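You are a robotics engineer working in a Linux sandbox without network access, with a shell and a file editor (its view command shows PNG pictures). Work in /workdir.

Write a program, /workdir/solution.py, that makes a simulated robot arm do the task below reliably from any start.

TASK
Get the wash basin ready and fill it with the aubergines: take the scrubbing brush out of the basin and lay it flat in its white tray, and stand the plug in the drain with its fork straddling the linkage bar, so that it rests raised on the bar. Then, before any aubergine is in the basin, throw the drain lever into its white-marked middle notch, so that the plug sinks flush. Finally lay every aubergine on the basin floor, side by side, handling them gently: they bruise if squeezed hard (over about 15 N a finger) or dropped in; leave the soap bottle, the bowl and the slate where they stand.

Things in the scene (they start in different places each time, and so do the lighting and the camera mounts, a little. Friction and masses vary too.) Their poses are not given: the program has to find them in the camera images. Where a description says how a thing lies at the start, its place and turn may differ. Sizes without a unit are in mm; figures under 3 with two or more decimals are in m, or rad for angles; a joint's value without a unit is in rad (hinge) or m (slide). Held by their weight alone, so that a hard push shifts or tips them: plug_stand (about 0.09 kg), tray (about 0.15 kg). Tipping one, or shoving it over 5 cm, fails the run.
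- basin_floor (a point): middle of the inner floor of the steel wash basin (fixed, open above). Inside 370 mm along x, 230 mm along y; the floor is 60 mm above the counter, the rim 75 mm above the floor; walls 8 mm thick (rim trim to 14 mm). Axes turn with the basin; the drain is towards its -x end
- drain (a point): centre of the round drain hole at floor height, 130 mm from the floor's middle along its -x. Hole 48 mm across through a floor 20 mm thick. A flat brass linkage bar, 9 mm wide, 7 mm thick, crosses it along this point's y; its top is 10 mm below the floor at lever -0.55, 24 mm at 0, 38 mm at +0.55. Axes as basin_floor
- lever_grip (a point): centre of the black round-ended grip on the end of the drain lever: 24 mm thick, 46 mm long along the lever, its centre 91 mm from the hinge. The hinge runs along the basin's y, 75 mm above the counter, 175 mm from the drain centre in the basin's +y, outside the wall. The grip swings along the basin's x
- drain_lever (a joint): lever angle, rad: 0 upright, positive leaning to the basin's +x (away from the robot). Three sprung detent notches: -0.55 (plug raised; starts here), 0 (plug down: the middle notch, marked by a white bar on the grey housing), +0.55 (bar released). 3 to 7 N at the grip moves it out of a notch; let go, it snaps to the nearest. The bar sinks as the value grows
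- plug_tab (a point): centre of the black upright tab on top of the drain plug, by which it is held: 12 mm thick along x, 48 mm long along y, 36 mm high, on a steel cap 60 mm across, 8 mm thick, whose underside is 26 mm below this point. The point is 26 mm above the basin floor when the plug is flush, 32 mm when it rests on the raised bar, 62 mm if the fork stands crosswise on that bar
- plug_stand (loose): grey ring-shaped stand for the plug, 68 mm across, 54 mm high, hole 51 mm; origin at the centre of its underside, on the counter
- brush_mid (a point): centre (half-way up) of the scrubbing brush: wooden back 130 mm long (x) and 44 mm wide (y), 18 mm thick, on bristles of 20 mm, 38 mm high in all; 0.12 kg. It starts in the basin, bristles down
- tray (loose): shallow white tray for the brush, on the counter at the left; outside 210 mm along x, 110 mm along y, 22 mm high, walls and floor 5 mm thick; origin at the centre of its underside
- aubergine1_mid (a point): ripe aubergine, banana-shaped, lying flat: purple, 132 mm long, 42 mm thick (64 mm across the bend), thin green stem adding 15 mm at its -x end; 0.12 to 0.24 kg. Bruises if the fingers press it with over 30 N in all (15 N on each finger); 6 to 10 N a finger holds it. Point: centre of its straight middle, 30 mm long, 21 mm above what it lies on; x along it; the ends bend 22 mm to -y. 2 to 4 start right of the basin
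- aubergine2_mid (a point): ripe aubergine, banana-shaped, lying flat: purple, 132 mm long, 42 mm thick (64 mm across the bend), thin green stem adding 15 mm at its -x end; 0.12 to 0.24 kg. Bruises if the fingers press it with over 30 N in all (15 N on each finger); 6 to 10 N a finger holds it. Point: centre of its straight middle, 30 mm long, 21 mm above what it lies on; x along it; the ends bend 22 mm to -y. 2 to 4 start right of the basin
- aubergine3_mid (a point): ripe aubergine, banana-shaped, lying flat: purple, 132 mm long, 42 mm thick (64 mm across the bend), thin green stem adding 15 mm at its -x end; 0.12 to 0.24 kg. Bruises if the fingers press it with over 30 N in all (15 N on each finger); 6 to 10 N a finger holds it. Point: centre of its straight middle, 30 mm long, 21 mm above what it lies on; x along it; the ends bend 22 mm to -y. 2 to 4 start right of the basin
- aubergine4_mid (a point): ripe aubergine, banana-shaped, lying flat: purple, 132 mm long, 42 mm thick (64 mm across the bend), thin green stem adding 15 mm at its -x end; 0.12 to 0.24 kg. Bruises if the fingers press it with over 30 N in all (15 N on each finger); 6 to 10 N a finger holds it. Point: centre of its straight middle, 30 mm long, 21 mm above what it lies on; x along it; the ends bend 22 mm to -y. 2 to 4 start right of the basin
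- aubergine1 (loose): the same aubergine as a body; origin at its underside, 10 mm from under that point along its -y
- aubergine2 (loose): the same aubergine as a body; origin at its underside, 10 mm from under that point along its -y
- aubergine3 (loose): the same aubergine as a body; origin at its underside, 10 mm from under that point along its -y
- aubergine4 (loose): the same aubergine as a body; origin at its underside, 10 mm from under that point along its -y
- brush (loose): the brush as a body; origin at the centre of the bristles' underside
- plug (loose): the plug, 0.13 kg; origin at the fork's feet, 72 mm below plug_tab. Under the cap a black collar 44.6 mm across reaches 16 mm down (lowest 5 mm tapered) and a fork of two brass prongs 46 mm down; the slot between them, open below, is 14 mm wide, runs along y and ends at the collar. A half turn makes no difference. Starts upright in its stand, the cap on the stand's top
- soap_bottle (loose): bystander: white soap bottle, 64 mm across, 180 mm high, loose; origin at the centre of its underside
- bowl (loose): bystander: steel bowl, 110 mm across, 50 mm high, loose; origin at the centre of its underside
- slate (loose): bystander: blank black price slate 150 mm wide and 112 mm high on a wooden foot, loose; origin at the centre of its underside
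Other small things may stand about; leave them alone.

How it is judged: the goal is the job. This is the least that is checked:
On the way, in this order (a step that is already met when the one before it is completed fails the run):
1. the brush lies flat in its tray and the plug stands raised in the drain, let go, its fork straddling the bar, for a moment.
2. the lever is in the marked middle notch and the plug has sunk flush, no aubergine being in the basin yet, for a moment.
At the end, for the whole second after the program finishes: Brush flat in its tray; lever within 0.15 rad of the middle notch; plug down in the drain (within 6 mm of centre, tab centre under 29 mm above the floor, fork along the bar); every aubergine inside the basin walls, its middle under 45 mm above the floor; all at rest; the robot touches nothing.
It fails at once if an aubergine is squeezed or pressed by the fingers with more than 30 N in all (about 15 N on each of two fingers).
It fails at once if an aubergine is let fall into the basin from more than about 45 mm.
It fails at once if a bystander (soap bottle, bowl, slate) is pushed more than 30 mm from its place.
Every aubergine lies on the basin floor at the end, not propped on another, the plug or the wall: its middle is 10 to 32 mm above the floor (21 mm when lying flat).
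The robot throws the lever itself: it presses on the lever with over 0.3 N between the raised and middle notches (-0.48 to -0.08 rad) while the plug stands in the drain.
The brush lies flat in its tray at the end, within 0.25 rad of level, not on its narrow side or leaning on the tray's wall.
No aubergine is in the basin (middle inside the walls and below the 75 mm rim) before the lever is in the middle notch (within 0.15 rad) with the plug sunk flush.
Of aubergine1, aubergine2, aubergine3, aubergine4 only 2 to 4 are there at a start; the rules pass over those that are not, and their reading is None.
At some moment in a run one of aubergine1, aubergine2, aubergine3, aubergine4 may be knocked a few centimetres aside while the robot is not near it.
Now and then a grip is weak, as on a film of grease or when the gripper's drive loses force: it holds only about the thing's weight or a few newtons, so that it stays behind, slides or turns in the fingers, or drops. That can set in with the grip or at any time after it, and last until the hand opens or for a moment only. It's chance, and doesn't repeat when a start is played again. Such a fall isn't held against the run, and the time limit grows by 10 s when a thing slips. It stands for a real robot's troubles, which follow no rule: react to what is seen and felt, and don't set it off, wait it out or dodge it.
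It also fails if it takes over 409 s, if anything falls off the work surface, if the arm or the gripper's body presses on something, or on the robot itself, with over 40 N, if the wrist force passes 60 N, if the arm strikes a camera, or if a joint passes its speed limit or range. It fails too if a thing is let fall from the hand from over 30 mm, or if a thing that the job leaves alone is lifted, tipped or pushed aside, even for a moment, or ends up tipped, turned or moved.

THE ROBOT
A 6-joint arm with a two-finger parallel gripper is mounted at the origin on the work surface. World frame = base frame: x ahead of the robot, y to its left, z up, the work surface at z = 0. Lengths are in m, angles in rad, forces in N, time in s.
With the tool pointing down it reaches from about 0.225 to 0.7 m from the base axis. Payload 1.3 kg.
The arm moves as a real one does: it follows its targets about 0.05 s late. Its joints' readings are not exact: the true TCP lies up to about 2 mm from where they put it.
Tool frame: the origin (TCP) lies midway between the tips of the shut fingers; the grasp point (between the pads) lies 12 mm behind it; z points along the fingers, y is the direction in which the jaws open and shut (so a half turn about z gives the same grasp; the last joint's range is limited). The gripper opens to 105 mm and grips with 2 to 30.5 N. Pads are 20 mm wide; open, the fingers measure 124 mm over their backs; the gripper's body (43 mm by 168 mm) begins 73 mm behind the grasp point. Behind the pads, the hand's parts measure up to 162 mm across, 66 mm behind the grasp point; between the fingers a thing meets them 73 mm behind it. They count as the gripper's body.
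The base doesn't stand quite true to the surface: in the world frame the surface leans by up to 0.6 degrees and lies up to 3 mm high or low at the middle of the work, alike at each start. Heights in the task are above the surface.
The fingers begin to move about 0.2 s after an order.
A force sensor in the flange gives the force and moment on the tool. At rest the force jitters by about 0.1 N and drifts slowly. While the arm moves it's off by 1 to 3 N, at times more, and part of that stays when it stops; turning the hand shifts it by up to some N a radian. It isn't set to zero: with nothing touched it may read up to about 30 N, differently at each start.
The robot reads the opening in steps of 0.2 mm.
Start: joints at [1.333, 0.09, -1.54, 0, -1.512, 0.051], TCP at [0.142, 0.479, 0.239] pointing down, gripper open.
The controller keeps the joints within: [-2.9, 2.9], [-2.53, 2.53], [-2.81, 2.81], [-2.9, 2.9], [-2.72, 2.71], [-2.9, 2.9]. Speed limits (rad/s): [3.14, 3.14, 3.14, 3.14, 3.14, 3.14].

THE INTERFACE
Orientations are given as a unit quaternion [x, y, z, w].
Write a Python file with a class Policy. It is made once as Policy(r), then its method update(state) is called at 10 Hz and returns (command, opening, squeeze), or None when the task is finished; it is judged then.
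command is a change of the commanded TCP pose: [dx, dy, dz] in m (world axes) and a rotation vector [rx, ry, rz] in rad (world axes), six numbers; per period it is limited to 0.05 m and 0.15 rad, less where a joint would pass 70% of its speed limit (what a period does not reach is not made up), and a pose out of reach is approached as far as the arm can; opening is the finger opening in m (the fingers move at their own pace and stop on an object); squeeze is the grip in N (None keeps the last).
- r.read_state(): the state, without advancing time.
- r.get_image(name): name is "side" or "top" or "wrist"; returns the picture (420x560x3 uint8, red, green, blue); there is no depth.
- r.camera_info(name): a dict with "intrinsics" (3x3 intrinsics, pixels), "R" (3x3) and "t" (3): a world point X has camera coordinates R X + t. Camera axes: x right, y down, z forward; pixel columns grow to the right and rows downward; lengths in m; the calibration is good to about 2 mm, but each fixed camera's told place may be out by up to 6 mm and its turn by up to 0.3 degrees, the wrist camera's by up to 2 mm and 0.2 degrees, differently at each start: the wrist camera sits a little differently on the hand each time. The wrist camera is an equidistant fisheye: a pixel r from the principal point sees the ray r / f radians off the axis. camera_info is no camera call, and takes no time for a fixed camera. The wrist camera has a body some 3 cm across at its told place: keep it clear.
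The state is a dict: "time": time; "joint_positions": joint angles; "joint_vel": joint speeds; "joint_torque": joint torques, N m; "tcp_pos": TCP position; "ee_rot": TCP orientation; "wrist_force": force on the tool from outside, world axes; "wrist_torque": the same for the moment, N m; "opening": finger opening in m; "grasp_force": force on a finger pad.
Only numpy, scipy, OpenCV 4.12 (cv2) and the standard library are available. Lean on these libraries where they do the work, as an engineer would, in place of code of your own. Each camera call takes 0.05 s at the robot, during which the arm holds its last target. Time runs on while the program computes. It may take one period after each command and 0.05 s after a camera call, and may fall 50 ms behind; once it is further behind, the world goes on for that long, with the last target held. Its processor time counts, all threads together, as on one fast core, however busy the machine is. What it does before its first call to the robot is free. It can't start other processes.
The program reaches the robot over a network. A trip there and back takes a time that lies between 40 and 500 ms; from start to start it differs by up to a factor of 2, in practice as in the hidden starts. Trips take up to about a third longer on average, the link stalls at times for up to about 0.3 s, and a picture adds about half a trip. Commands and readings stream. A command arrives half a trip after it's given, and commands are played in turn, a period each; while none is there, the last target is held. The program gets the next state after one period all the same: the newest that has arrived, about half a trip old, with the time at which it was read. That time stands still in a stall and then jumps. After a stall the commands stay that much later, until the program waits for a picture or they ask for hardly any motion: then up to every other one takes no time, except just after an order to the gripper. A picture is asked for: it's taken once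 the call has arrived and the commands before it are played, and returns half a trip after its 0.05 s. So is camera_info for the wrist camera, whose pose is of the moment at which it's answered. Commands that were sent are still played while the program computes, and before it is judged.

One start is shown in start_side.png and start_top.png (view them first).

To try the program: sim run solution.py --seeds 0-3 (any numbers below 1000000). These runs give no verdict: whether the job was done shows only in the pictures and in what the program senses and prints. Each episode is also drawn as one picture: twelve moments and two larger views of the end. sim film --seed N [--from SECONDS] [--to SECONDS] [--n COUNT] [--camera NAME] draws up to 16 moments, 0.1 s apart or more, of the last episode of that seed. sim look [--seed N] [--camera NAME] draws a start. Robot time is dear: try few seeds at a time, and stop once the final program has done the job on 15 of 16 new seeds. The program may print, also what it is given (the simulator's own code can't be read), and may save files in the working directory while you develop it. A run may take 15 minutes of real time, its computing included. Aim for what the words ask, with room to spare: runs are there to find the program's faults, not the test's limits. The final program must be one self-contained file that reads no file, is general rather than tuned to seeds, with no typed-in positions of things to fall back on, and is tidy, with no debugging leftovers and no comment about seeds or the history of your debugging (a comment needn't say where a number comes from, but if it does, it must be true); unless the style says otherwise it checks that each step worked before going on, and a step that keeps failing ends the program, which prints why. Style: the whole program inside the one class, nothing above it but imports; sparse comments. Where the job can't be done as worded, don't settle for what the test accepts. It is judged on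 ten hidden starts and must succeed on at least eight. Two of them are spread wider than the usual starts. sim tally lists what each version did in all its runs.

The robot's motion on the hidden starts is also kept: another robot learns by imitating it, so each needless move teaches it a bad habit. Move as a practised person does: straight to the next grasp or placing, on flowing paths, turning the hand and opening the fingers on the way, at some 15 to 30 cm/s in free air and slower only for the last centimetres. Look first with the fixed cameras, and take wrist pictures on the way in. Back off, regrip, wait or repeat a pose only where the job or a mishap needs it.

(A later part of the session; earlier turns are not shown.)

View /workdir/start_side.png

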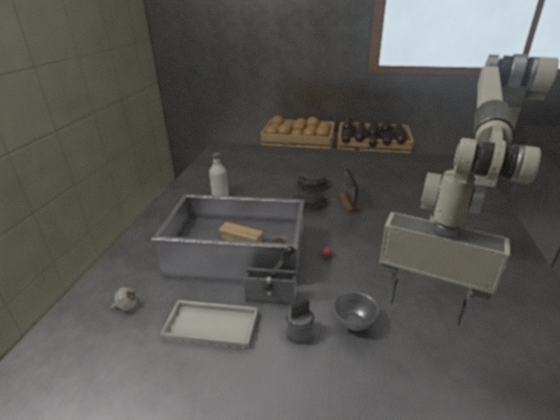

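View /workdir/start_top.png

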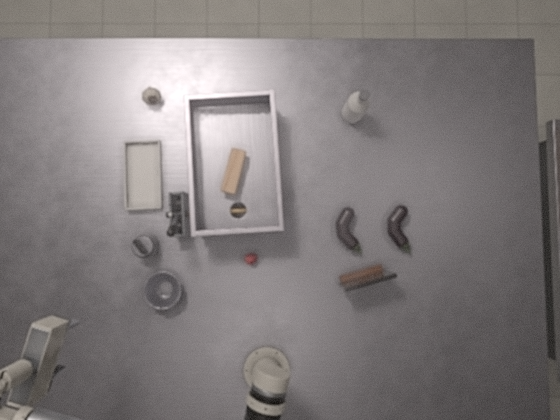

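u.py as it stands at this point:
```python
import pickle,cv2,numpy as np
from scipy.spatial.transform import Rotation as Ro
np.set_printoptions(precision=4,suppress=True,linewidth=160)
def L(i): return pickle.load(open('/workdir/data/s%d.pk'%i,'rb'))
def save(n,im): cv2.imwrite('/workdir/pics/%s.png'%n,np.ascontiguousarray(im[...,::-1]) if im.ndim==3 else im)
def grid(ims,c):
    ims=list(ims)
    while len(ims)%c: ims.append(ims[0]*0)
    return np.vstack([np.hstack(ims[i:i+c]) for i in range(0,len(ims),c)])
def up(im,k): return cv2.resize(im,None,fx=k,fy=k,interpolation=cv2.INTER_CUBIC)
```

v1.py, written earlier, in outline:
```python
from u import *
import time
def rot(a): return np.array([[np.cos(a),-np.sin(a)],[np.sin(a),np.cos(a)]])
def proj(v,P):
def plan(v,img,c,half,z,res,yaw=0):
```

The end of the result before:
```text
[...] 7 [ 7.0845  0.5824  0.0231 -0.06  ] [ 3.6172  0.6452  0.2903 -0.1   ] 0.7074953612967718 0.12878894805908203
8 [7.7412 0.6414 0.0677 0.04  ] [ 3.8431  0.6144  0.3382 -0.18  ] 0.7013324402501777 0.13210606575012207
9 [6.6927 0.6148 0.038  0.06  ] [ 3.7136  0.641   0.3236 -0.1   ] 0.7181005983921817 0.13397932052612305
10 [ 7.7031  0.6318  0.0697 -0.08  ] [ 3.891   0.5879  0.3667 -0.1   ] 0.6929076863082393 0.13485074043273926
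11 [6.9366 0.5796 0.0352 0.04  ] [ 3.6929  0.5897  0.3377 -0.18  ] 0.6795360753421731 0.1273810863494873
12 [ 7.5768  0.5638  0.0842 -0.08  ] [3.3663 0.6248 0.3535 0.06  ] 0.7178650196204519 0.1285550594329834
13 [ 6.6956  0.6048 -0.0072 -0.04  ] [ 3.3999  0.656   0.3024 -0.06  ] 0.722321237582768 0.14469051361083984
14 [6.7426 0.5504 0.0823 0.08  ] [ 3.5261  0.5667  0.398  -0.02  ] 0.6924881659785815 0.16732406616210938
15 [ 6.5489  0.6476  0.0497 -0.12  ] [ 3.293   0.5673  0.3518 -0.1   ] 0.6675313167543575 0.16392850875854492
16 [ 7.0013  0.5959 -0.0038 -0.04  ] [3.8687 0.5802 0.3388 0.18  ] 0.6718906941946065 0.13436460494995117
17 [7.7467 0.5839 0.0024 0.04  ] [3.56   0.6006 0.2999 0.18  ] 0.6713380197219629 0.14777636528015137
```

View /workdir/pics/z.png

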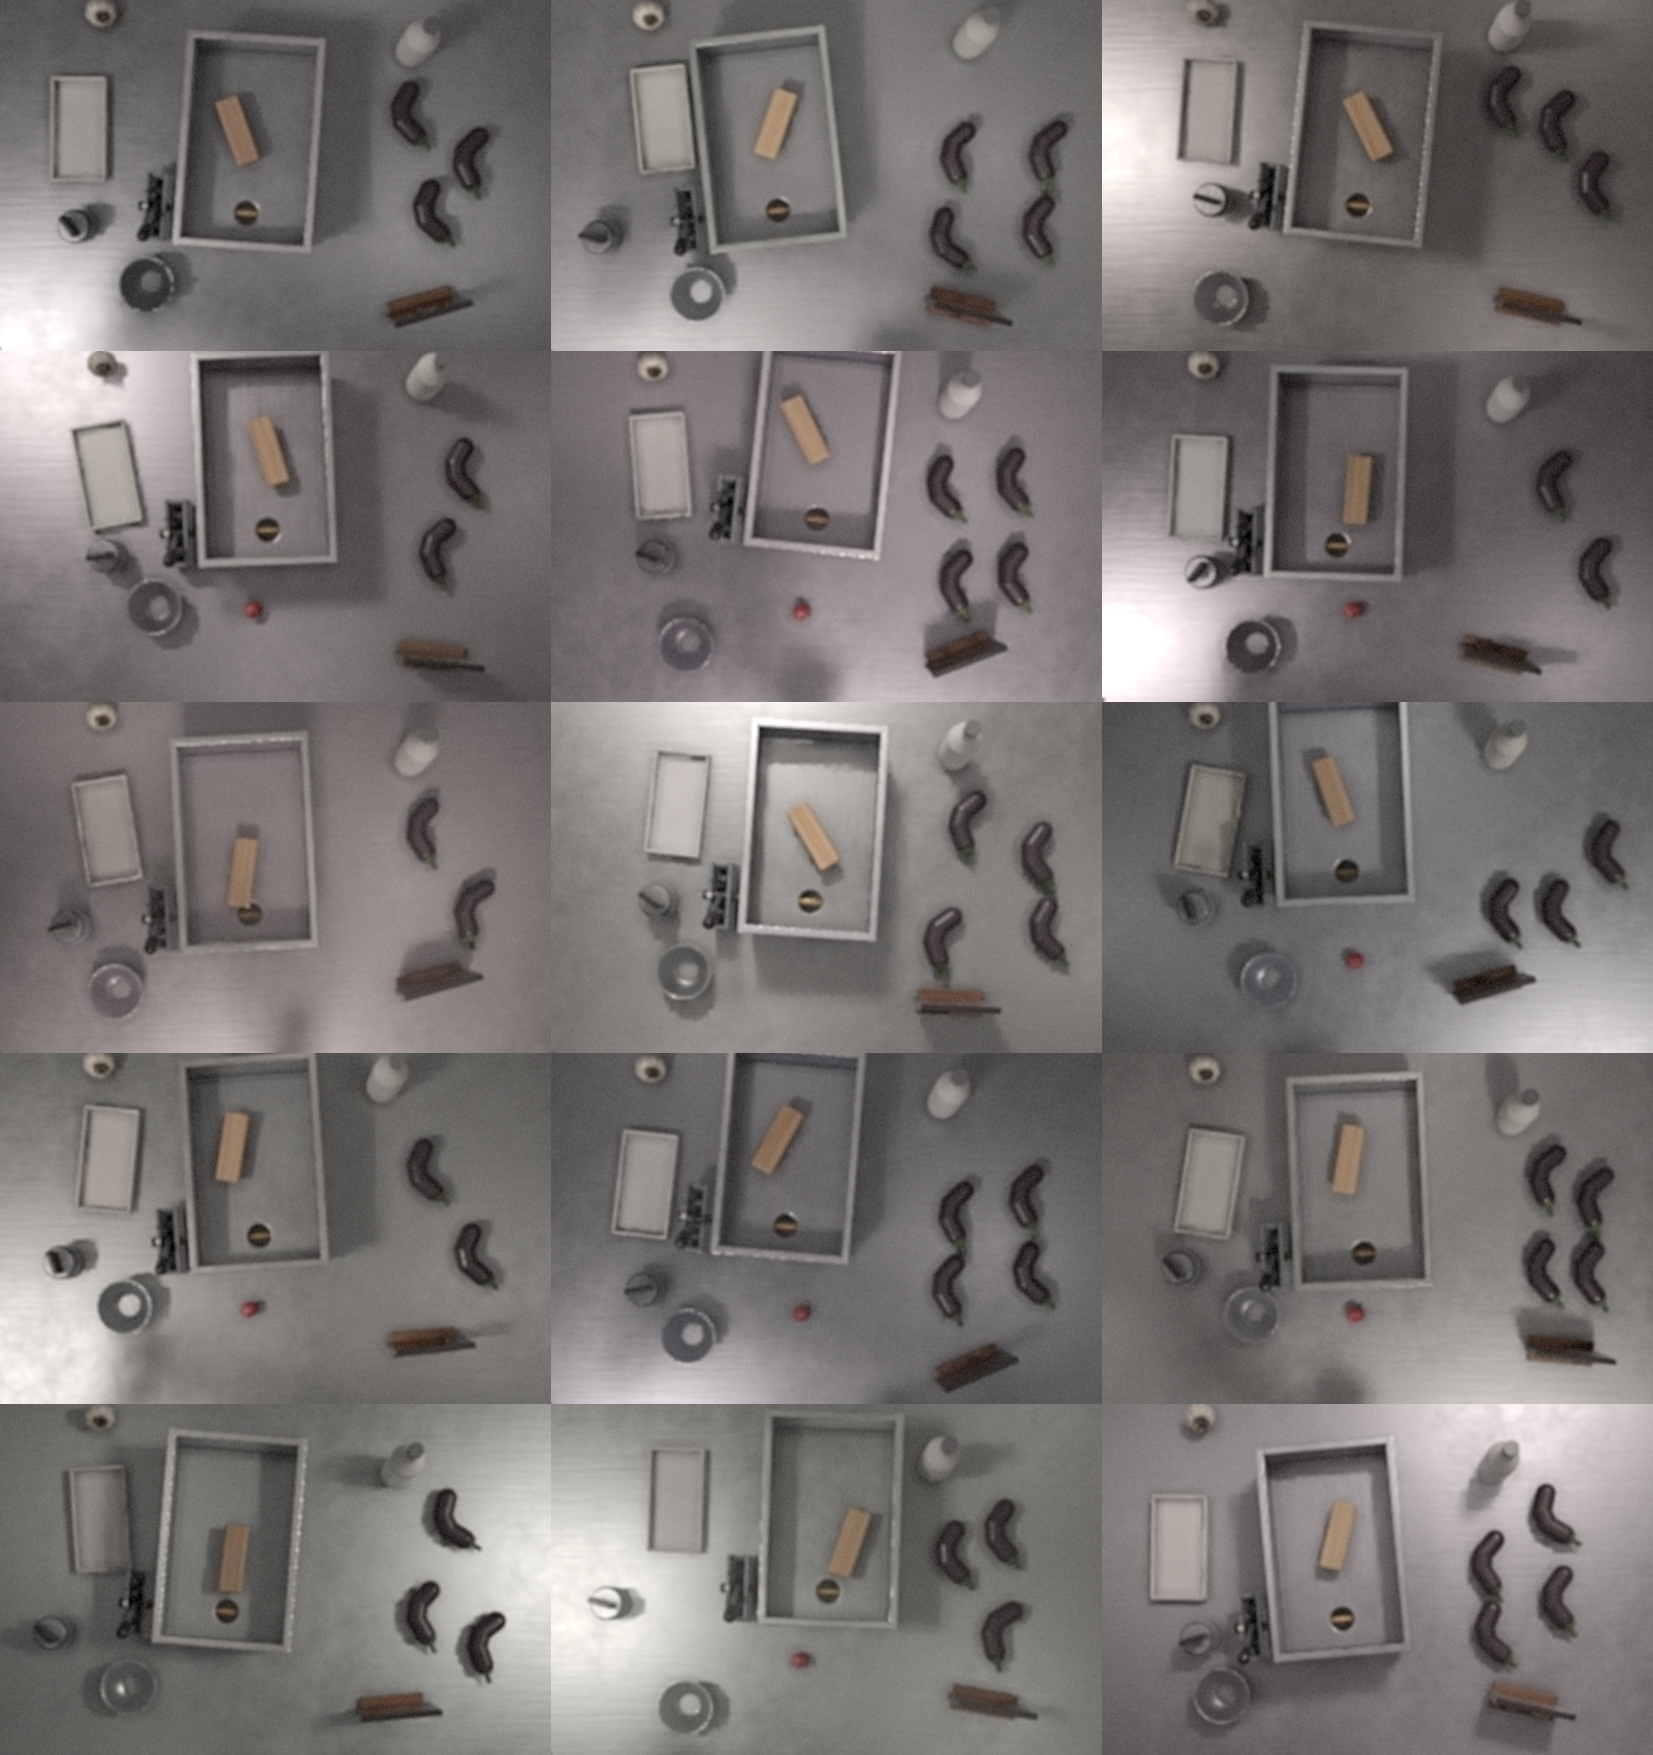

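```bash
cd /workdir; cat > ex.py <<'E'
import numpy as np, pickle
from scipy.spatial.transform import Rotation as Ro
class Policy:
    def __init__(s, r):
        s.r=r; s.st=r.read_state(); s.log=[]; s.pics=[]
        s.p=s.st['tcp_pos'].copy(); s.R=Ro.from_quat(s.st['ee_rot']); s.o=.105; s.g=s.run()
    def go(s,p,yaw,tilt=(0,0,0),v=.2):
        R=Ro.from_rotvec(tilt)*Ro.from_euler('xz',[np.pi,yaw]); d=np.array(p)-s.p; w=(R*s.R.inv()).as_rotvec()
        n=int(max(np.linalg.norm(d)/v,np.linalg.norm(w)/.7)*10)+4
        u=np.diff((1-np.cos(np.linspace(0,np.pi,n+1)))/2)
        for k in u:
            s.p=s.p+d*k; yield np.r_[d*k,w*k]
        s.R=R
    def pic(s,n):
        t0=s.r.read_state()['time'];im=s.r.get_image('wrist'); st=s.r.read_state(); ci=s.r.camera_info('wrist'); st2=s.r.read_state()
        s.pics.append((n,im,st,ci,st2)); print(n,t0,st['time'],st2['time'],(st['tcp_pos']-s.p).round(4),(st2['tcp_pos']-s.p).round(4),st['joint_positions'].round(2),st2['wrist_force'].round(1))
    def run(s):
        h=np.pi/2
        for n,p,y in [('brush',(.55,.07,.2),.2),('tray',(.58,.38,.17),0),('plug',(.40,.387,.15),.6),('plug2',(.40,.387,.13),-1.0),('drain',(.425,.059,.23),-1.65),('drain2',(.425,.12,.21),-1.65),('lever',(.39,.235,.22),-1.65),('aub',(.5,-.3,.2),0),('aub2',(.5,-.3,.12),0)]:
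            if n=='drain': yield from s.go((.4,.38,.23),-1.2)
            yield from s.go(p,y); s.pic(n)
        yield from s.go((.5,-.2,.25),0)
        yield from s.go((.6,.05,.22),.3,(.3,0,0))
        yield from s.go((.6,.05,.22),-.3,(0,-.3,0))
        yield from s.go((.68,.05,.16),0); s.pic('far0')
        yield from s.go((.76,.05,.16),0,v=.04); s.pic('far')
        s.o=.03
        for i in range(15): yield np.zeros(6)
        s.pic('shut')
    def update(s,st):
        s.st=st; c=next(s.g,None); s.log.append((st,s.p.copy()))
        if c is None:
            pickle.dump((s.log,s.pics),open('/workdir/data/ex.pk','wb')); return None
        return c,s.o,10
E
sim run ex.py --seeds 0; python3 - <<'E'
from u import *
log,pics=pickle.load(open('data/ex.pk','rb'))
save('z',grid([p[1] for p in pics],3))
for st,p in log[-45::2]: print(round(st['time'],2),st['tcp_pos'],p,st['joint_positions'],st['opening'])
E
```

View /workdir/pics/z.png

```text
seed 0: ran (33.98 s)
  peaks (forces smoothed over 0.04 s; joint_speed as a share of its limit): {'wrist_N': 1.61, 'joint_speed': 0.46}
  printed:
    brush 3.125 3.4583 3.6167 [0.0002 0.0006 0.0011] [0.0002 0.0006 0.0012] [ 0.17  0.27 -1.42  0.   -1.45 -0.03] [ 8.4 -0.3 -8.3]
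    tray 5.5167 5.825 6.0083 [0.0001 0.0009 0.0009] [0.0001 0.0009 0.0009] [ 0.62  0.74 -0.85 -0.   -1.55  0.62] [ 9.9 -2.8 -8.7]
    plug 7.3 7.6 7.7667 [0.0005 0.0007 0.0012] [0.0005 0.0008 0.0012] [ 0.82  0.3  -1.49 -0.   -1.35  0.22] [ 9.3  2.9 -8.9]
    plug2 10.3583 10.6917 10.8583 [0.0002 0.0008 0.0021] [0.0002 0.0007 0.0015] [ 0.82  0.31 -1.51 -0.   -1.31  1.82] [ 6.6 -9.9 -7.4]
    drain 13.7583 14.0583 14.2167 [0.0003 0.0005 0.0015] [0.0003 0.0004 0.0015] [ 0.2  -0.12 -1.77 -0.   -1.5   1.85] [  0.3 -10.9  -8.1]
    drain2 14.925 15.225 15.3833 [-0.001   0.0007 -0.0003] [-0.0008  0.0008 -0.    ] [ 0.34 -0.08 -1.77 -0.   -1.45  1.99] [  0.3 -13.2  -8.4]
    lever 16.3917 16.6833 16.8583 [0.0002 0.0009 0.0014] [0.0002 0.0009 0.0014] [ 0.6  -0.04 -1.71 -0.   -1.47  2.25] [  1.4 -11.9  -8.8]
    aub 19.975 20.275 20.4417 [0.     0.0008 0.0012] [0.0001 0.0008 0.0013] [-0.5   0.35 -1.32  0.   -1.47 -0.5 ] [10.1 -1.7 -8.7]
    aub2 21.2417 21.5333 21.7083 [0.0001 0.0008 0.0008] [0.0001 0.0008 0.0007] [-0.5   0.4  -1.43  0.   -1.31 -0.5 ] [ 9.9 -1.6 -9.2]
    far0 26.9167 27.4 27.575 [0.     0.0019 0.0015] [-0.0001  0.0011  0.0014] [ 0.11  0.7  -0.94 -0.   -1.5   0.11] [ 9.7 -1.8 -8.1]
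    far 29.85 30.4083 30.575 [0.0002 0.0007 0.0011] [0.0002 0.0007 0.0011] [ 0.1   1.13 -0.26 -0.   -1.74  0.1 ] [ 9.6 -2.4 -8.4]
    shut 32.075 32.4 32.5917 [0.0002 0.0007 0.0011] [0.0002 0.0007 0.0011] [ 0.1   1.13 -0.26 -0.   -1.74  0.1 ] [ 9.7 -2.5 -8. ]
seed 0 drawn, picture: /workdir/pics/film_19_0.png
1 run
26.3 [0.6009 0.0512 0.2204] [0.64 0.05 0.19] [ 0.1465  0.1572 -1.5363 -0.0455 -1.1508  0.4557] 0.105076
26.51 [0.6056 0.052  0.2183] [0.6635 0.05   0.1724] [ 0.1446  0.1869 -1.5038 -0.0402 -1.1717  0.4273] 0.105076
26.71 [0.6248 0.0523 0.2048] [0.678  0.05   0.1615] [ 0.1321  0.3068 -1.3804 -0.0196 -1.2435  0.3371] 0.105076
26.92 [0.6507 0.0522 0.1854] [0.6804 0.05   0.16  ] [ 0.1206  0.4782 -1.1937 -0.0045 -1.354   0.2272] 0.105076
27.77 [0.68   0.0507 0.1616] [0.6833 0.05   0.16  ] [ 0.1116  0.6969 -0.9367 -0.0004 -1.5051  0.1116] 0.105076
27.97 [0.6815 0.0506 0.1621] [0.689 0.05  0.16 ] [ 0.1113  0.7015 -0.9291 -0.0004 -1.5073  0.1113] 0.105076
28.17 [0.6856 0.0506 0.1616] [0.6969 0.05   0.16  ] [ 0.1106  0.718  -0.906  -0.0004 -1.5145  0.1106] 0.105076
28.37 [0.6923 0.0507 0.1614] [0.7066 0.05   0.16  ] [ 0.1095  0.7445 -0.8675 -0.0002 -1.5268  0.1095] 0.105076
28.42 [0.6943 0.0507 0.1614] [0.7173 0.05   0.16  ] [ 0.1092  0.7526 -0.8555 -0.0002 -1.5307  0.1092] 0.105076
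28.77 [0.7024 0.0506 0.1609] [0.7281 0.05   0.16  ] [ 0.1079  0.7857 -0.8074 -0.0002 -1.5457  0.108 ] 0.105076
28.98 [0.7104 0.0507 0.1619] [0.7384 0.05   0.16  ] [ 0.1068  0.8201 -0.7535 -0.0002 -1.5649  0.1067] 0.105076
29.17 [0.7208 0.0507 0.1618] [0.7473 0.05   0.16  ] [ 0.1052  0.8685 -0.6803 -0.0002 -1.59    0.1051] 0.105076
29.38 [0.732  0.0507 0.1618] [0.7542 0.05   0.16  ] [ 0.1036  0.9257 -0.5918 -0.0002 -1.6212  0.1035] 0.105076
29.57 [0.7415 0.0507 0.1618] [0.7585 0.05   0.16  ] [ 0.1023  0.9807 -0.5053 -0.0002 -1.6526  0.1022] 0.105076
29.77 [0.7498 0.0507 0.1617] [0.76 0.05 0.16] [ 0.1012  1.0374 -0.4151 -0.0002 -1.6862  0.1011] 0.105076
30.68 [0.7602 0.0507 0.1611] [0.76 0.05 0.16] [ 0.0998  1.1311 -0.2641 -0.0002 -1.7439  0.0997] 0.105076
30.86 [0.7602 0.0507 0.1611] [0.76 0.05 0.16] [ 0.0998  1.1311 -0.2641 -0.0002 -1.7439  0.0997] 0.105076
31.08 [0.7602 0.0507 0.1611] [0.76 0.05 0.16] [ 0.0998  1.1311 -0.2641 -0.0002 -1.7439  0.0997] 0.08218600000000001
31.28 [0.7602 0.0507 0.1611] [0.76 0.05 0.16] [ 0.0998  1.1311 -0.2641 -0.0002 -1.7439  0.0997] 0.037714000000000004
31.48 [0.7602 0.0507 0.1611] [0.76 0.05 0.16] [ 0.0998  1.1311 -0.2641 -0.0002 -1.7439  0.0997] 0.030084000000000003
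31.68 [0.7602 0.0507 0.1611] [0.76 0.05 0.16] [ 0.0998  1.1311 -0.2641 -0.0002 -1.7439  0.0997] 0.030084000000000003
31.82 [0.7602 0.0507 0.1611] [0.76 0.05 0.16] [ 0.0998  1.1311 -0.2641 -0.0002 -1.7439  0.0997] 0.030084000000000003
32.08 [0.7602 0.0507 0.1611] [0.76 0.05 0.16] [ 0.0998  1.1311 -0.2641 -0.0002 -1.7439  0.0997] 0.030084000000000003
```

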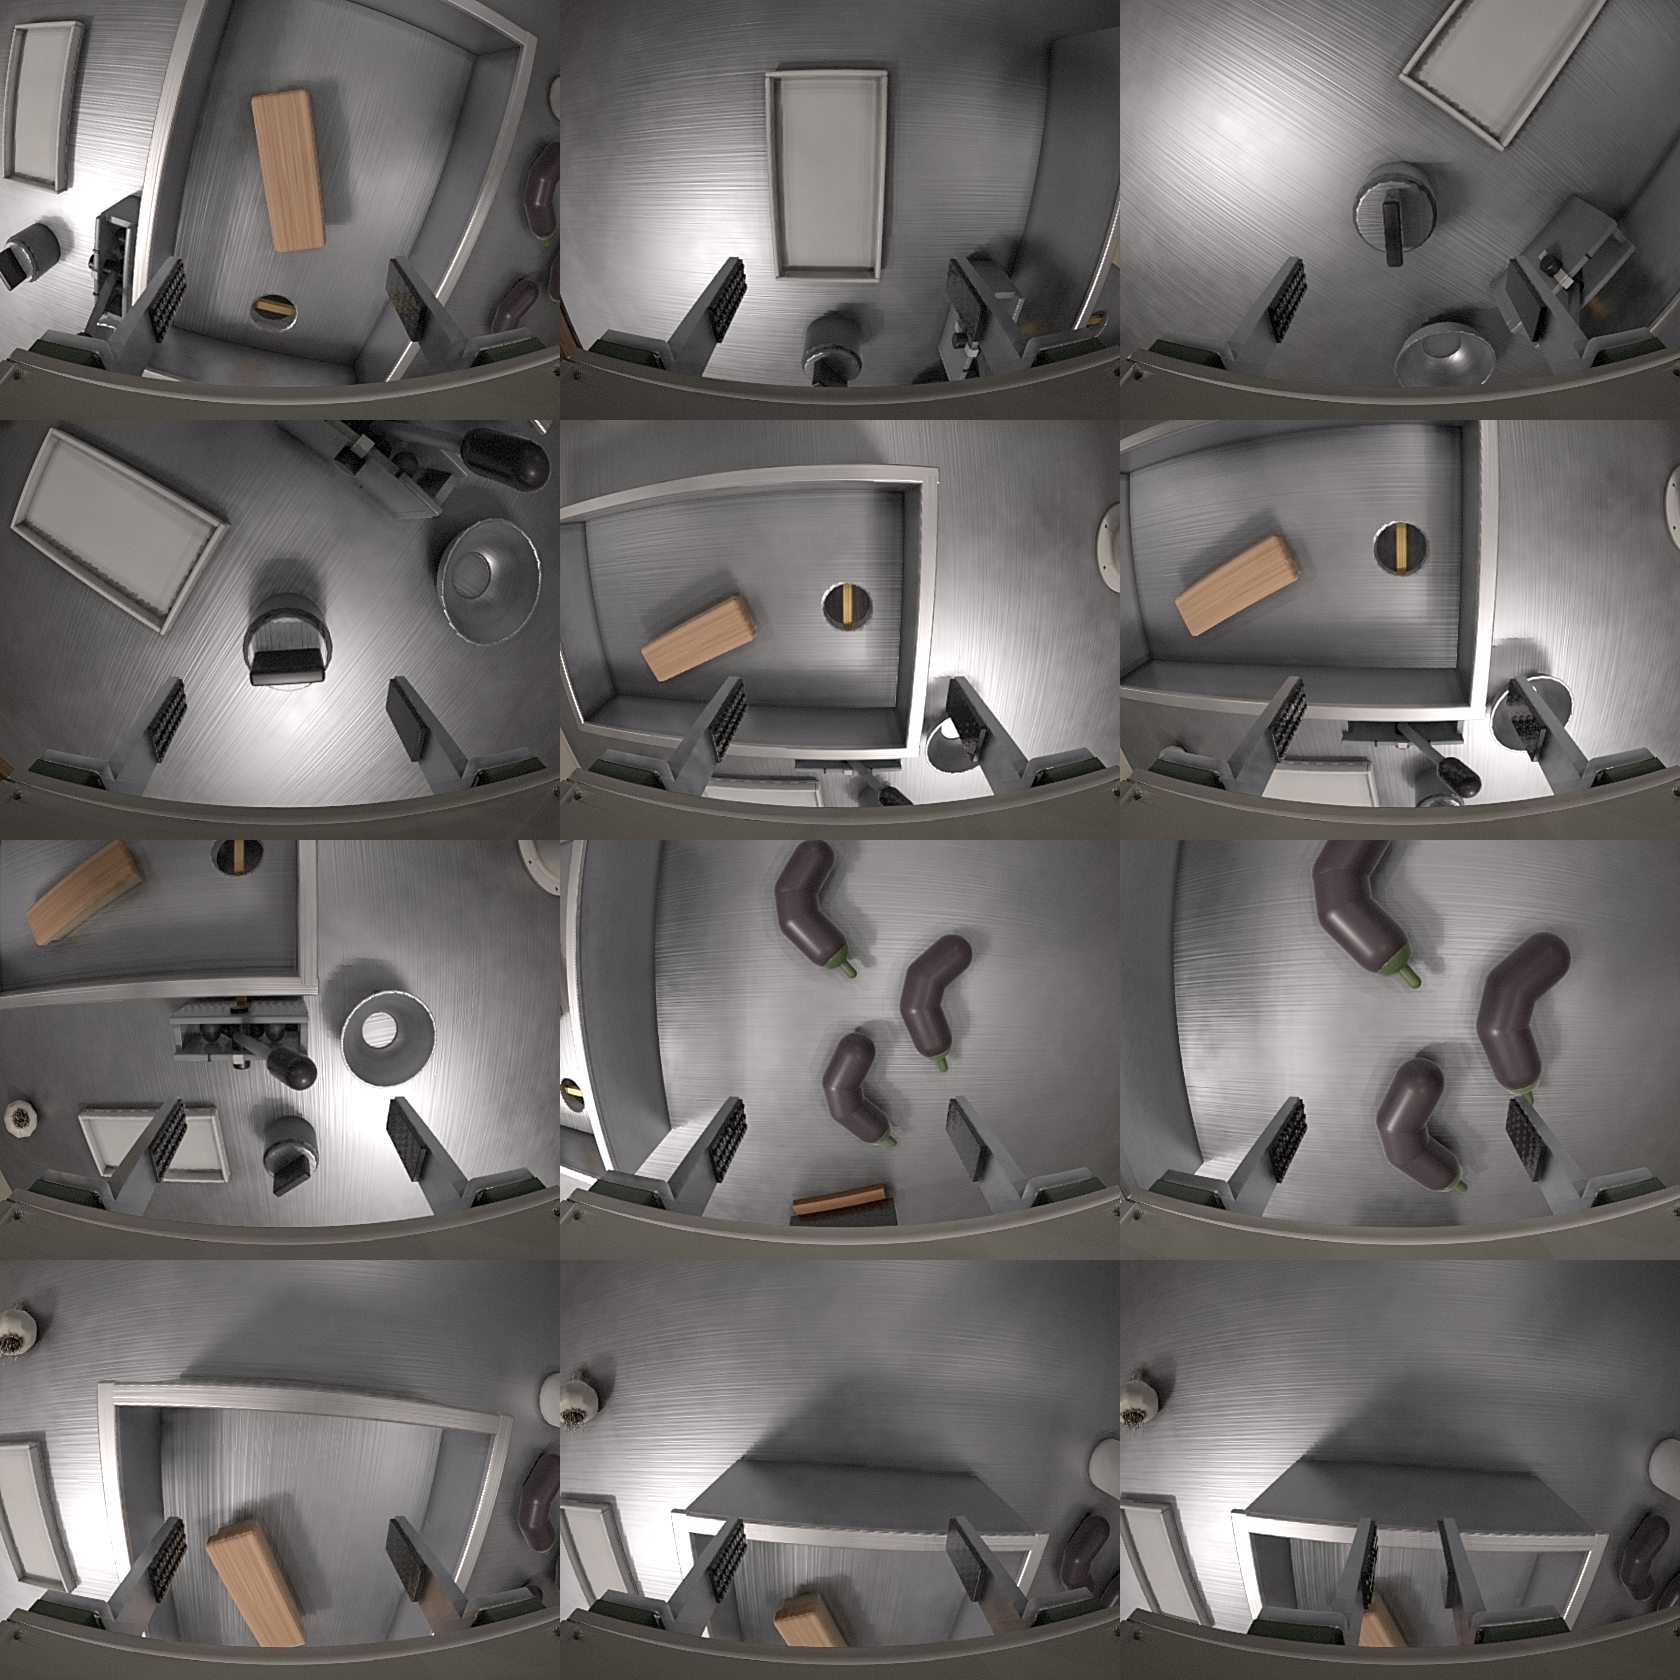

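```bash
cd /workdir; python3 - <<'E'
from u import *
from scipy.optimize import least_squares
log,pics=pickle.load(open('data/ex.pk','rb'))
S=[s for s,p in log if abs(s['joint_positions'][3])<.002]
q=np.array([s['joint_positions'] for s in S]);P=np.array([s['tcp_pos'] for s in S])
def fk(k,q):
    a=q[:,1];b=q[:,1]-q[:,2];c=b-q[:,4]
    r=k[0]+k[1]*np.sin(a)+k[2]*np.sin(b)+k[3]*np.sin(c)+k[6]*np.cos(b)+k[7]*np.cos(a)
    z=k[4]+k[1]*np.cos(a)+k[2]*np.cos(b)+k[3]*np.cos(c)-k[6]*np.sin(b)-k[7]*np.sin(a)
    return np.c_[r*np.cos(q[:,0])-k[5]*np.sin(q[:,0]),r*np.sin(q[:,0])+k[5]*np.cos(q[:,0]),z]
r=least_squares(lambda k:(fk(k,q)-P).ravel(),[0,.4,.4,.3,.2,0,0,0]);print(r.x,np.abs(r.fun).max())
for s,p in log[:150:3]:
    R=Ro.from_quat(s['ee_rot']); print(round(s['time'],2),s['tcp_pos'],s['wrist_force'].round(2),R.inv().apply(s['wrist_force']).round(2),R.inv().apply(s['wrist_torque']).round(3))
for n,im,st,ci,st2 in pics:
    Re=Ro.from_quat(st2['ee_rot']).as_matrix();print(Re.T@(-ci['R'].T@ci['t']-st2['tcp_pos']),Ro.from_matrix(Re.T@ci['R'].T).as_rotvec())
save('z',grid([up(pics[2][1][130:290,200:360],5),up(pics[3][1][150:310,200:360],5),up(pics[5][1][50:210,200:360],5),up(pics[8][1][180:380,180:380],4)],2))
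E
```

View /workdir/pics/z.png

```text
[ 0.0001  0.3287  0.4705  0.2848  0.2238 -0.0253 -0.     -0.    ] 0.00044217559748435664
0.0 [0.1417 0.4788 0.2372] [ 3.04  5.   -8.33] [5.68 1.49 8.31] [-0.129  0.173  0.056]
0.22 [0.1421 0.4787 0.2374] [ 2.28  5.51 -8.66] [5.95 0.62 8.64] [-0.101  0.17   0.052]
0.53 [0.1547 0.4666 0.2373] [ 2.38  5.5  -9.83] [5.97 0.53 9.83] [-0.103  0.172  0.053]
0.82 [0.1842 0.4371 0.2346] [ 2.64  5.04 -8.12] [5.67 0.47 8.12] [-0.12   0.196  0.069]
1.11 [0.2244 0.3968 0.2311] [ 4.61  5.72 -9.44] [7.23 1.24 9.44] [-0.135  0.196  0.056]
1.43 [0.2802 0.3408 0.2261] [  5.79   4.35 -10.03] [ 6.97  1.93 10.04] [-0.133  0.224  0.072]
1.72 [0.337  0.2832 0.2226] [ 7.57  5.54 -8.77] [9.25 1.22 8.82] [-0.146  0.232  0.079]
2.02 [0.3965 0.221  0.216 ] [ 8.61  3.51 -9.74] [9.05 1.96 9.77] [-0.157  0.253  0.08 ]
2.33 [0.4513 0.1661 0.2113] [ 8.43  2.27 -8.3 ] [8.54 1.65 8.34] [-0.166  0.222  0.06 ]
2.61 [0.4947 0.1226 0.2076] [ 8.91  0.19 -9.03] [8.43 2.79 9.07] [-0.165  0.279  0.072]
2.92 [0.5307 0.0893 0.2037] [10.17  0.48 -8.93] [9.93 2.05 8.97] [-0.145  0.283  0.09 ]
3.7 [0.5502 0.0706 0.2012] [ 8.48 -0.37 -8.4 ] [8.22 2.05 8.42] [-0.156  0.244  0.08 ]
4.02 [0.551  0.0767 0.2009] [ 8.48  0.25 -8.2 ] [8.35 1.38 8.22] [-0.143  0.28   0.081]
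4.32 [0.5543 0.1169 0.197 ] [ 9.   -1.15 -9.03] [8.67 2.64 9.04] [-0.179  0.265  0.073]
4.62 [0.5613 0.1829 0.1908] [ 8.82 -2.41 -8.64] [8.41 3.51 8.67] [-0.173  0.23   0.096]
4.92 [0.5685 0.2591 0.1835] [10.71 -1.86 -8.09] [10.51  2.69  8.12] [-0.166  0.299  0.109]
5.19 [0.5745 0.3223 0.1772] [ 9.01 -4.5  -8.45] [8.81 4.85 8.48] [-0.181  0.294  0.104]
5.52 [0.5791 0.371  0.1721] [ 9.13 -3.71 -7.83] [9.08 3.79 7.85] [-0.168  0.323  0.096]
6.31 [0.5783 0.3806 0.1694] [ 9.89 -2.44 -8.69] [9.86 2.51 8.7 ] [-0.151  0.374  0.097]
6.61 [0.5426 0.3818 0.1649] [ 9.74 -1.5  -9.06] [9.48 2.7  9.06] [-0.165  0.311  0.09 ]
6.91 [0.4827 0.3843 0.1588] [ 8.18  1.08 -7.46] [8.1  1.58 7.46] [-0.169  0.274  0.089]
7.2 [0.4264 0.3865 0.1531] [ 8.22  2.62 -8.64] [8.45 1.74 8.64] [-0.142  0.274  0.078]
7.97 [0.4003 0.3877 0.1513] [ 8.95  2.76 -8.93] [8.92 2.78 8.95] [-0.184  0.271  0.102]
8.28 [0.4002 0.3877 0.1509] [ 8.46  2.06 -8.26] [8.27 2.65 8.28] [-0.156  0.237  0.069]
8.56 [0.4003 0.3877 0.1498] [ 8.86  1.21 -8.1 ] [8.57 2.42 8.13] [-0.143  0.278  0.111]
8.88 [0.4004 0.3878 0.1481] [ 9.25 -0.87 -9.4 ] [8.91 2.48 9.44] [-0.147  0.281  0.106]
9.17 [0.4006 0.388  0.1463] [10.25 -3.21 -8.23] [10.46  2.27  8.27] [-0.156  0.33   0.112]
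9.45 [0.4007 0.3881 0.1439] [ 9.42 -5.49 -7.67] [10.72  1.89  7.7 ] [-0.15   0.327  0.121]
9.76 [0.4006 0.3881 0.1404] [ 9.06 -8.13 -8.04] [12.1   1.25  8.05] [-0.138  0.387  0.127]
10.07 [0.4006 0.3882 0.1377] [ 7.77 -8.61 -8.49] [11.6  -0.06  8.49] [-0.092  0.38   0.12 ]
10.36 [0.4006 0.3882 0.1361] [  6.69 -10.83  -7.58] [12.72  0.67  7.56] [-0.079  0.385  0.134]
11.15 [0.3995 0.387  0.1313] [ 6.14 -9.67 -8.82] [11.42 -0.03  8.86] [-0.05   0.358  0.106]
11.46 [0.3986 0.3855 0.167 ] [  7.15 -11.22 -10.08] [13.22 -0.99 10.13] [-0.056  0.388  0.118]
11.76 [0.3992 0.3827 0.2163] [  4.84 -11.9   -7.87] [12.82  0.18  7.91] [-0.104  0.394  0.106]
12.05 [0.4007 0.3801 0.2323] [  4.84 -10.73  -9.78] [11.74 -0.62  9.8 ] [-0.06   0.372  0.117]
12.36 [0.4026 0.3524 0.2317] [ 5.25 -9.64 -9.  ] [10.79 -1.83  9.03] [-0.037  0.375  0.097]
12.66 [0.4068 0.2967 0.2317] [  4.71 -11.47  -8.07] [12.26 -1.71  8.1 ] [-0.019  0.364  0.107]
12.96 [0.4123 0.2244 0.2318] [  3.7  -11.71  -7.32] [12.11 -1.91  7.36] [-0.032  0.373  0.101]
13.24 [0.4181 0.1552 0.2319] [  1.68 -11.41  -9.68] [11.46 -1.06  9.71] [-0.068  0.378  0.117]
13.55 [0.4229 0.0942 0.232 ] [  1.49 -10.86  -8.91] [10.79 -1.83  8.93] [-0.003  0.382  0.11 ]
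14.33 [0.4252 0.0594 0.2315] [  0.45 -10.77  -8.22] [10.68 -1.3   8.25] [-0.029  0.341  0.105]
14.63 [0.4251 0.0701 0.23  ] [  1.31 -13.45  -8.96] [13.29 -2.36  8.99] [-0.016  0.418  0.108]
14.93 [0.4247 0.1081 0.2157] [  1.51 -12.55  -9.49] [12.36 -2.49  9.52] [-0.006  0.35   0.106]
15.67 [0.4247 0.1218 0.211 ] [  1.83 -12.63  -9.37] [12.41 -2.85  9.4 ] [0.003 0.382 0.109]
15.99 [0.4141 0.1585 0.2151] [  0.43 -12.67  -8.02] [12.58 -1.43  8.04] [-0.005  0.398  0.115]
16.28 [0.3987 0.2092 0.2198] [  0.83 -12.35  -9.31] [12.23 -1.78  9.33] [-0.031  0.37   0.118]
17.07 [0.3901 0.2359 0.2214] [  1.37 -12.2   -9.03] [12.03 -2.32  9.06] [0.013 0.393 0.109]
17.36 [0.393  0.2272 0.2203] [  0.94 -12.32  -9.  ] [12.23 -1.54  9.04] [-0.011  0.373  0.083]
17.68 [0.3999 0.1914 0.2188] [ 1.33 -9.83 -8.82] [ 9.86 -0.75  8.86] [-0.024  0.328  0.079]
17.98 [0.4112 0.1368 0.2169] [  2.45 -10.06  -7.55] [10.33 -0.12  7.58] [-0.046  0.362  0.092]
[ 0.0816 -0.0003 -0.1454] [-0.2442 -0.2443  1.5563]
[ 0.0816 -0.0003 -0.1454] [-0.2442 -0.2443  1.5563]
[ 0.0816 -0.0003 -0.1454] [-0.2442 -0.2443  1.5563]
[ 0.0816 -0.0003 -0.1454] [-0.2442 -0.2443  1.5563]
[ 0.0816 -0.0003 -0.1454] [-0.2442 -0.2443  1.5563]
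[ 0.0816 -0.0003 -0.1453] [-0.2443 -0.2442  1.5563]
[ 0.0816 -0.0003 -0.1454] [-0.2442 -0.2443  1.5563]
[ 0.0816 -0.0003 -0.1454] [-0.2442 -0.2443  1.5563]
[ 0.0816 -0.0003 -0.1454] [-0.2442 -0.2443  1.5563]
[ 0.0816 -0.0003 -0.1454] [-0.2442 -0.2443  1.5563]
[ 0.0816 -0.0003 -0.1454] [-0.2442 -0.2443  1.5563]
[ 0.0816 -0.0003 -0.1454] [-0.2442 -0.2443  1.5563]
```

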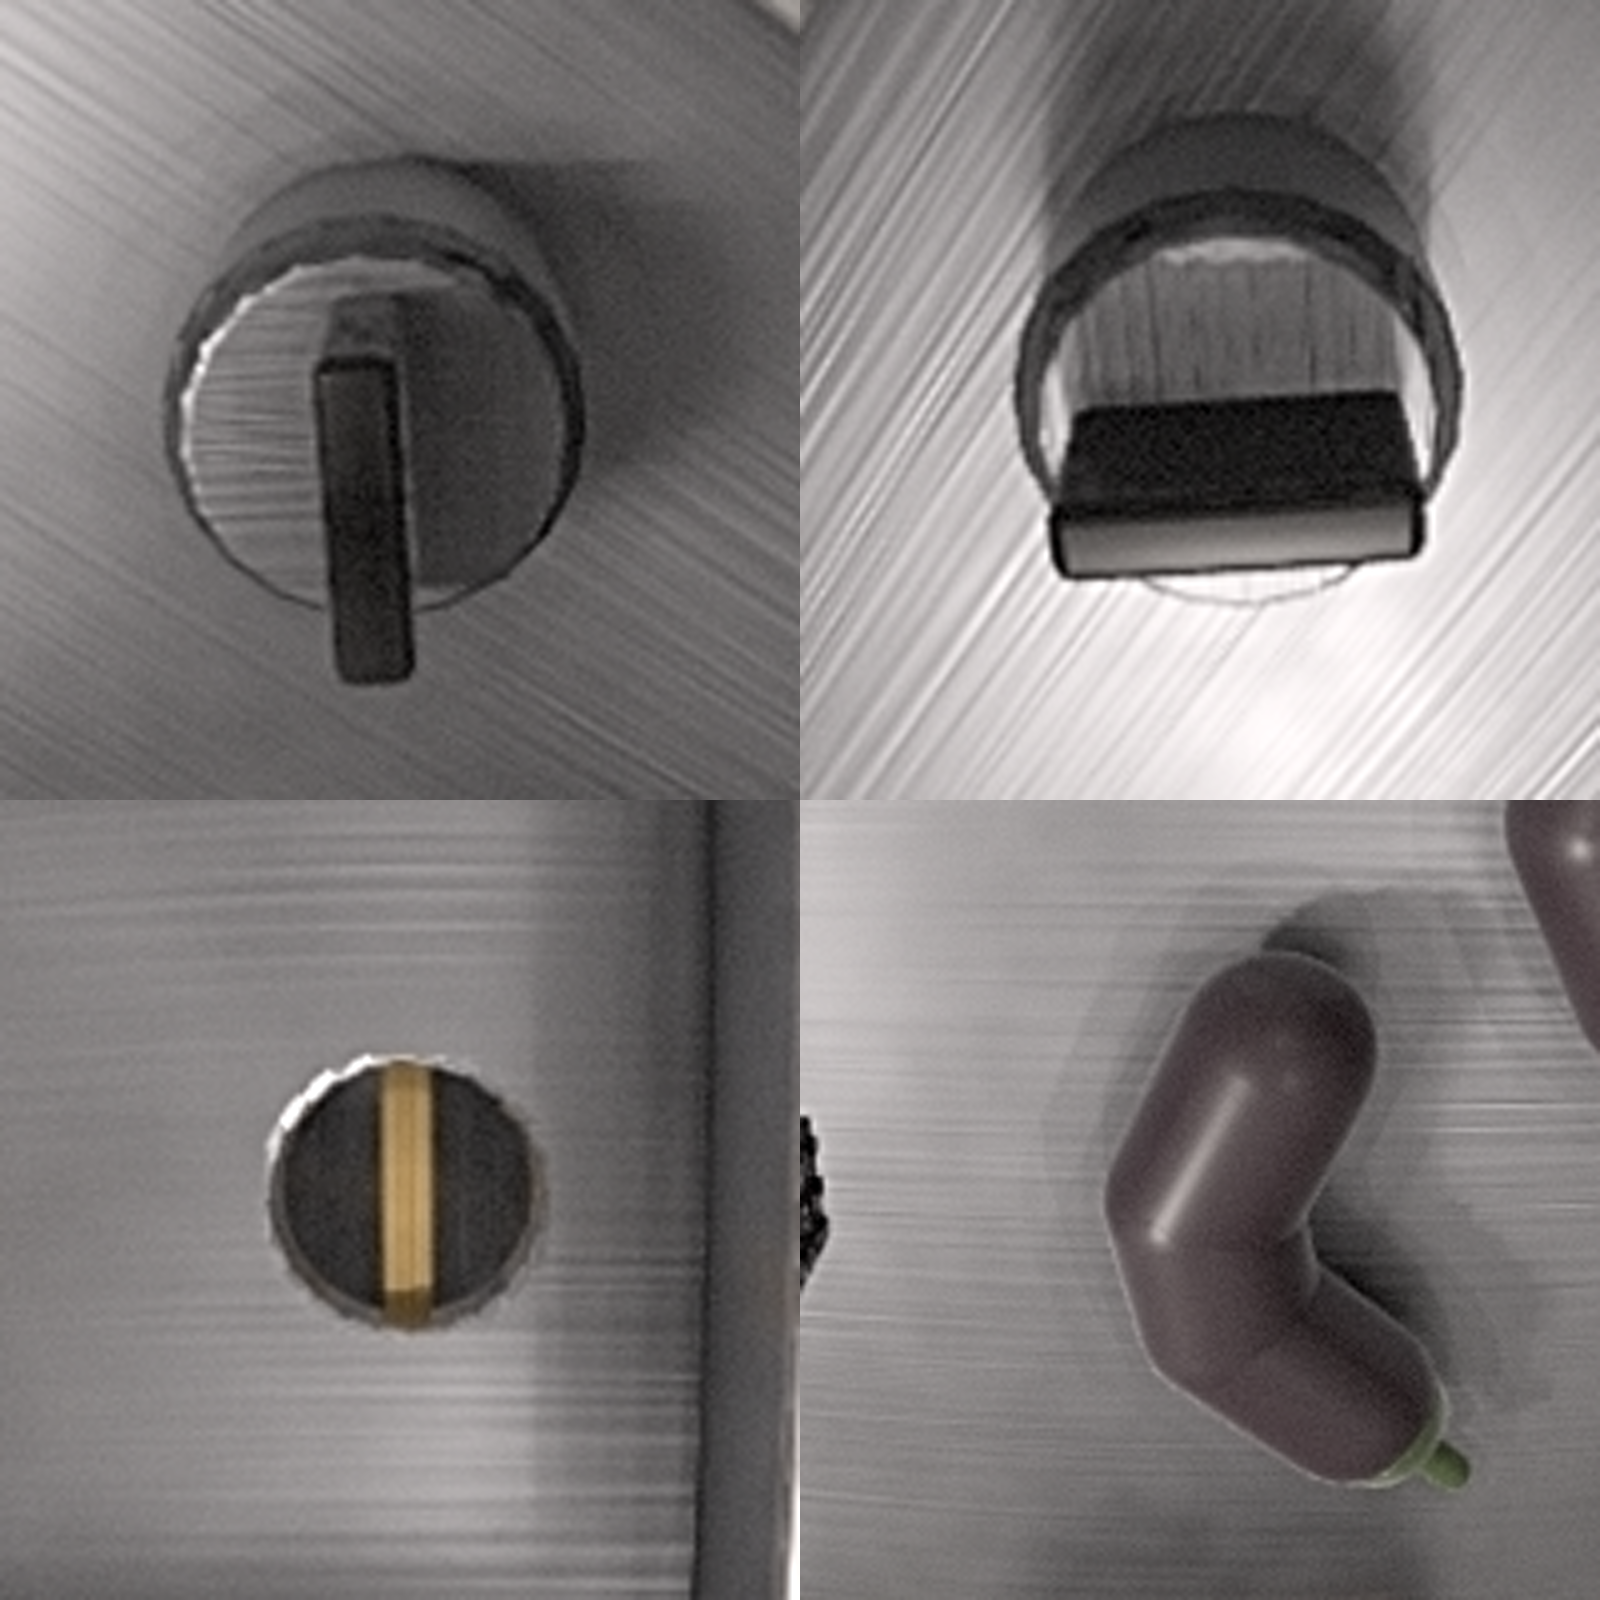

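```bash
cd /workdir; cat > v2.py <<'E'
from v1 import *
def samp(img,uv):
    sh=uv.shape[:-1]; return cv2.remap(img,uv.reshape(sh[0],-1,2).astype('f4'),None,cv2.INTER_LINEAR,borderMode=cv2.BORDER_REPLICATE).reshape(sh+img.shape[2:])
out=[]
for s in [0,2,4,6,8,10,15,17]:
    d=L(s);v=d['top_i']
    f=np.log(cv2.GaussianBlur(d['top'].astype('f4'),(0,0),1.2)+8)
    p,G=plan(v,f,[.55,-.15],[.3,.4],.021,.003)
    g=p.mean(2); pur=(p[...,0]*.6+p[...,2]*.4)-p[...,1]; wood=p[...,0]-p[...,2]
    bg=cv2.morphologyEx(g,cv2.MORPH_CLOSE,np.ones((25,25)))
    n=lambda a:np.clip(a*255,0,255).astype('u1')[::-1,::-1]
    out+= [n(bg-g),n((pur-np.median(pur))*6+.2),n((wood-np.median(wood))*1.5+.2)]
save('z',grid(out,6))
E
python3 v2.py
```

View /workdir/pics/z.png

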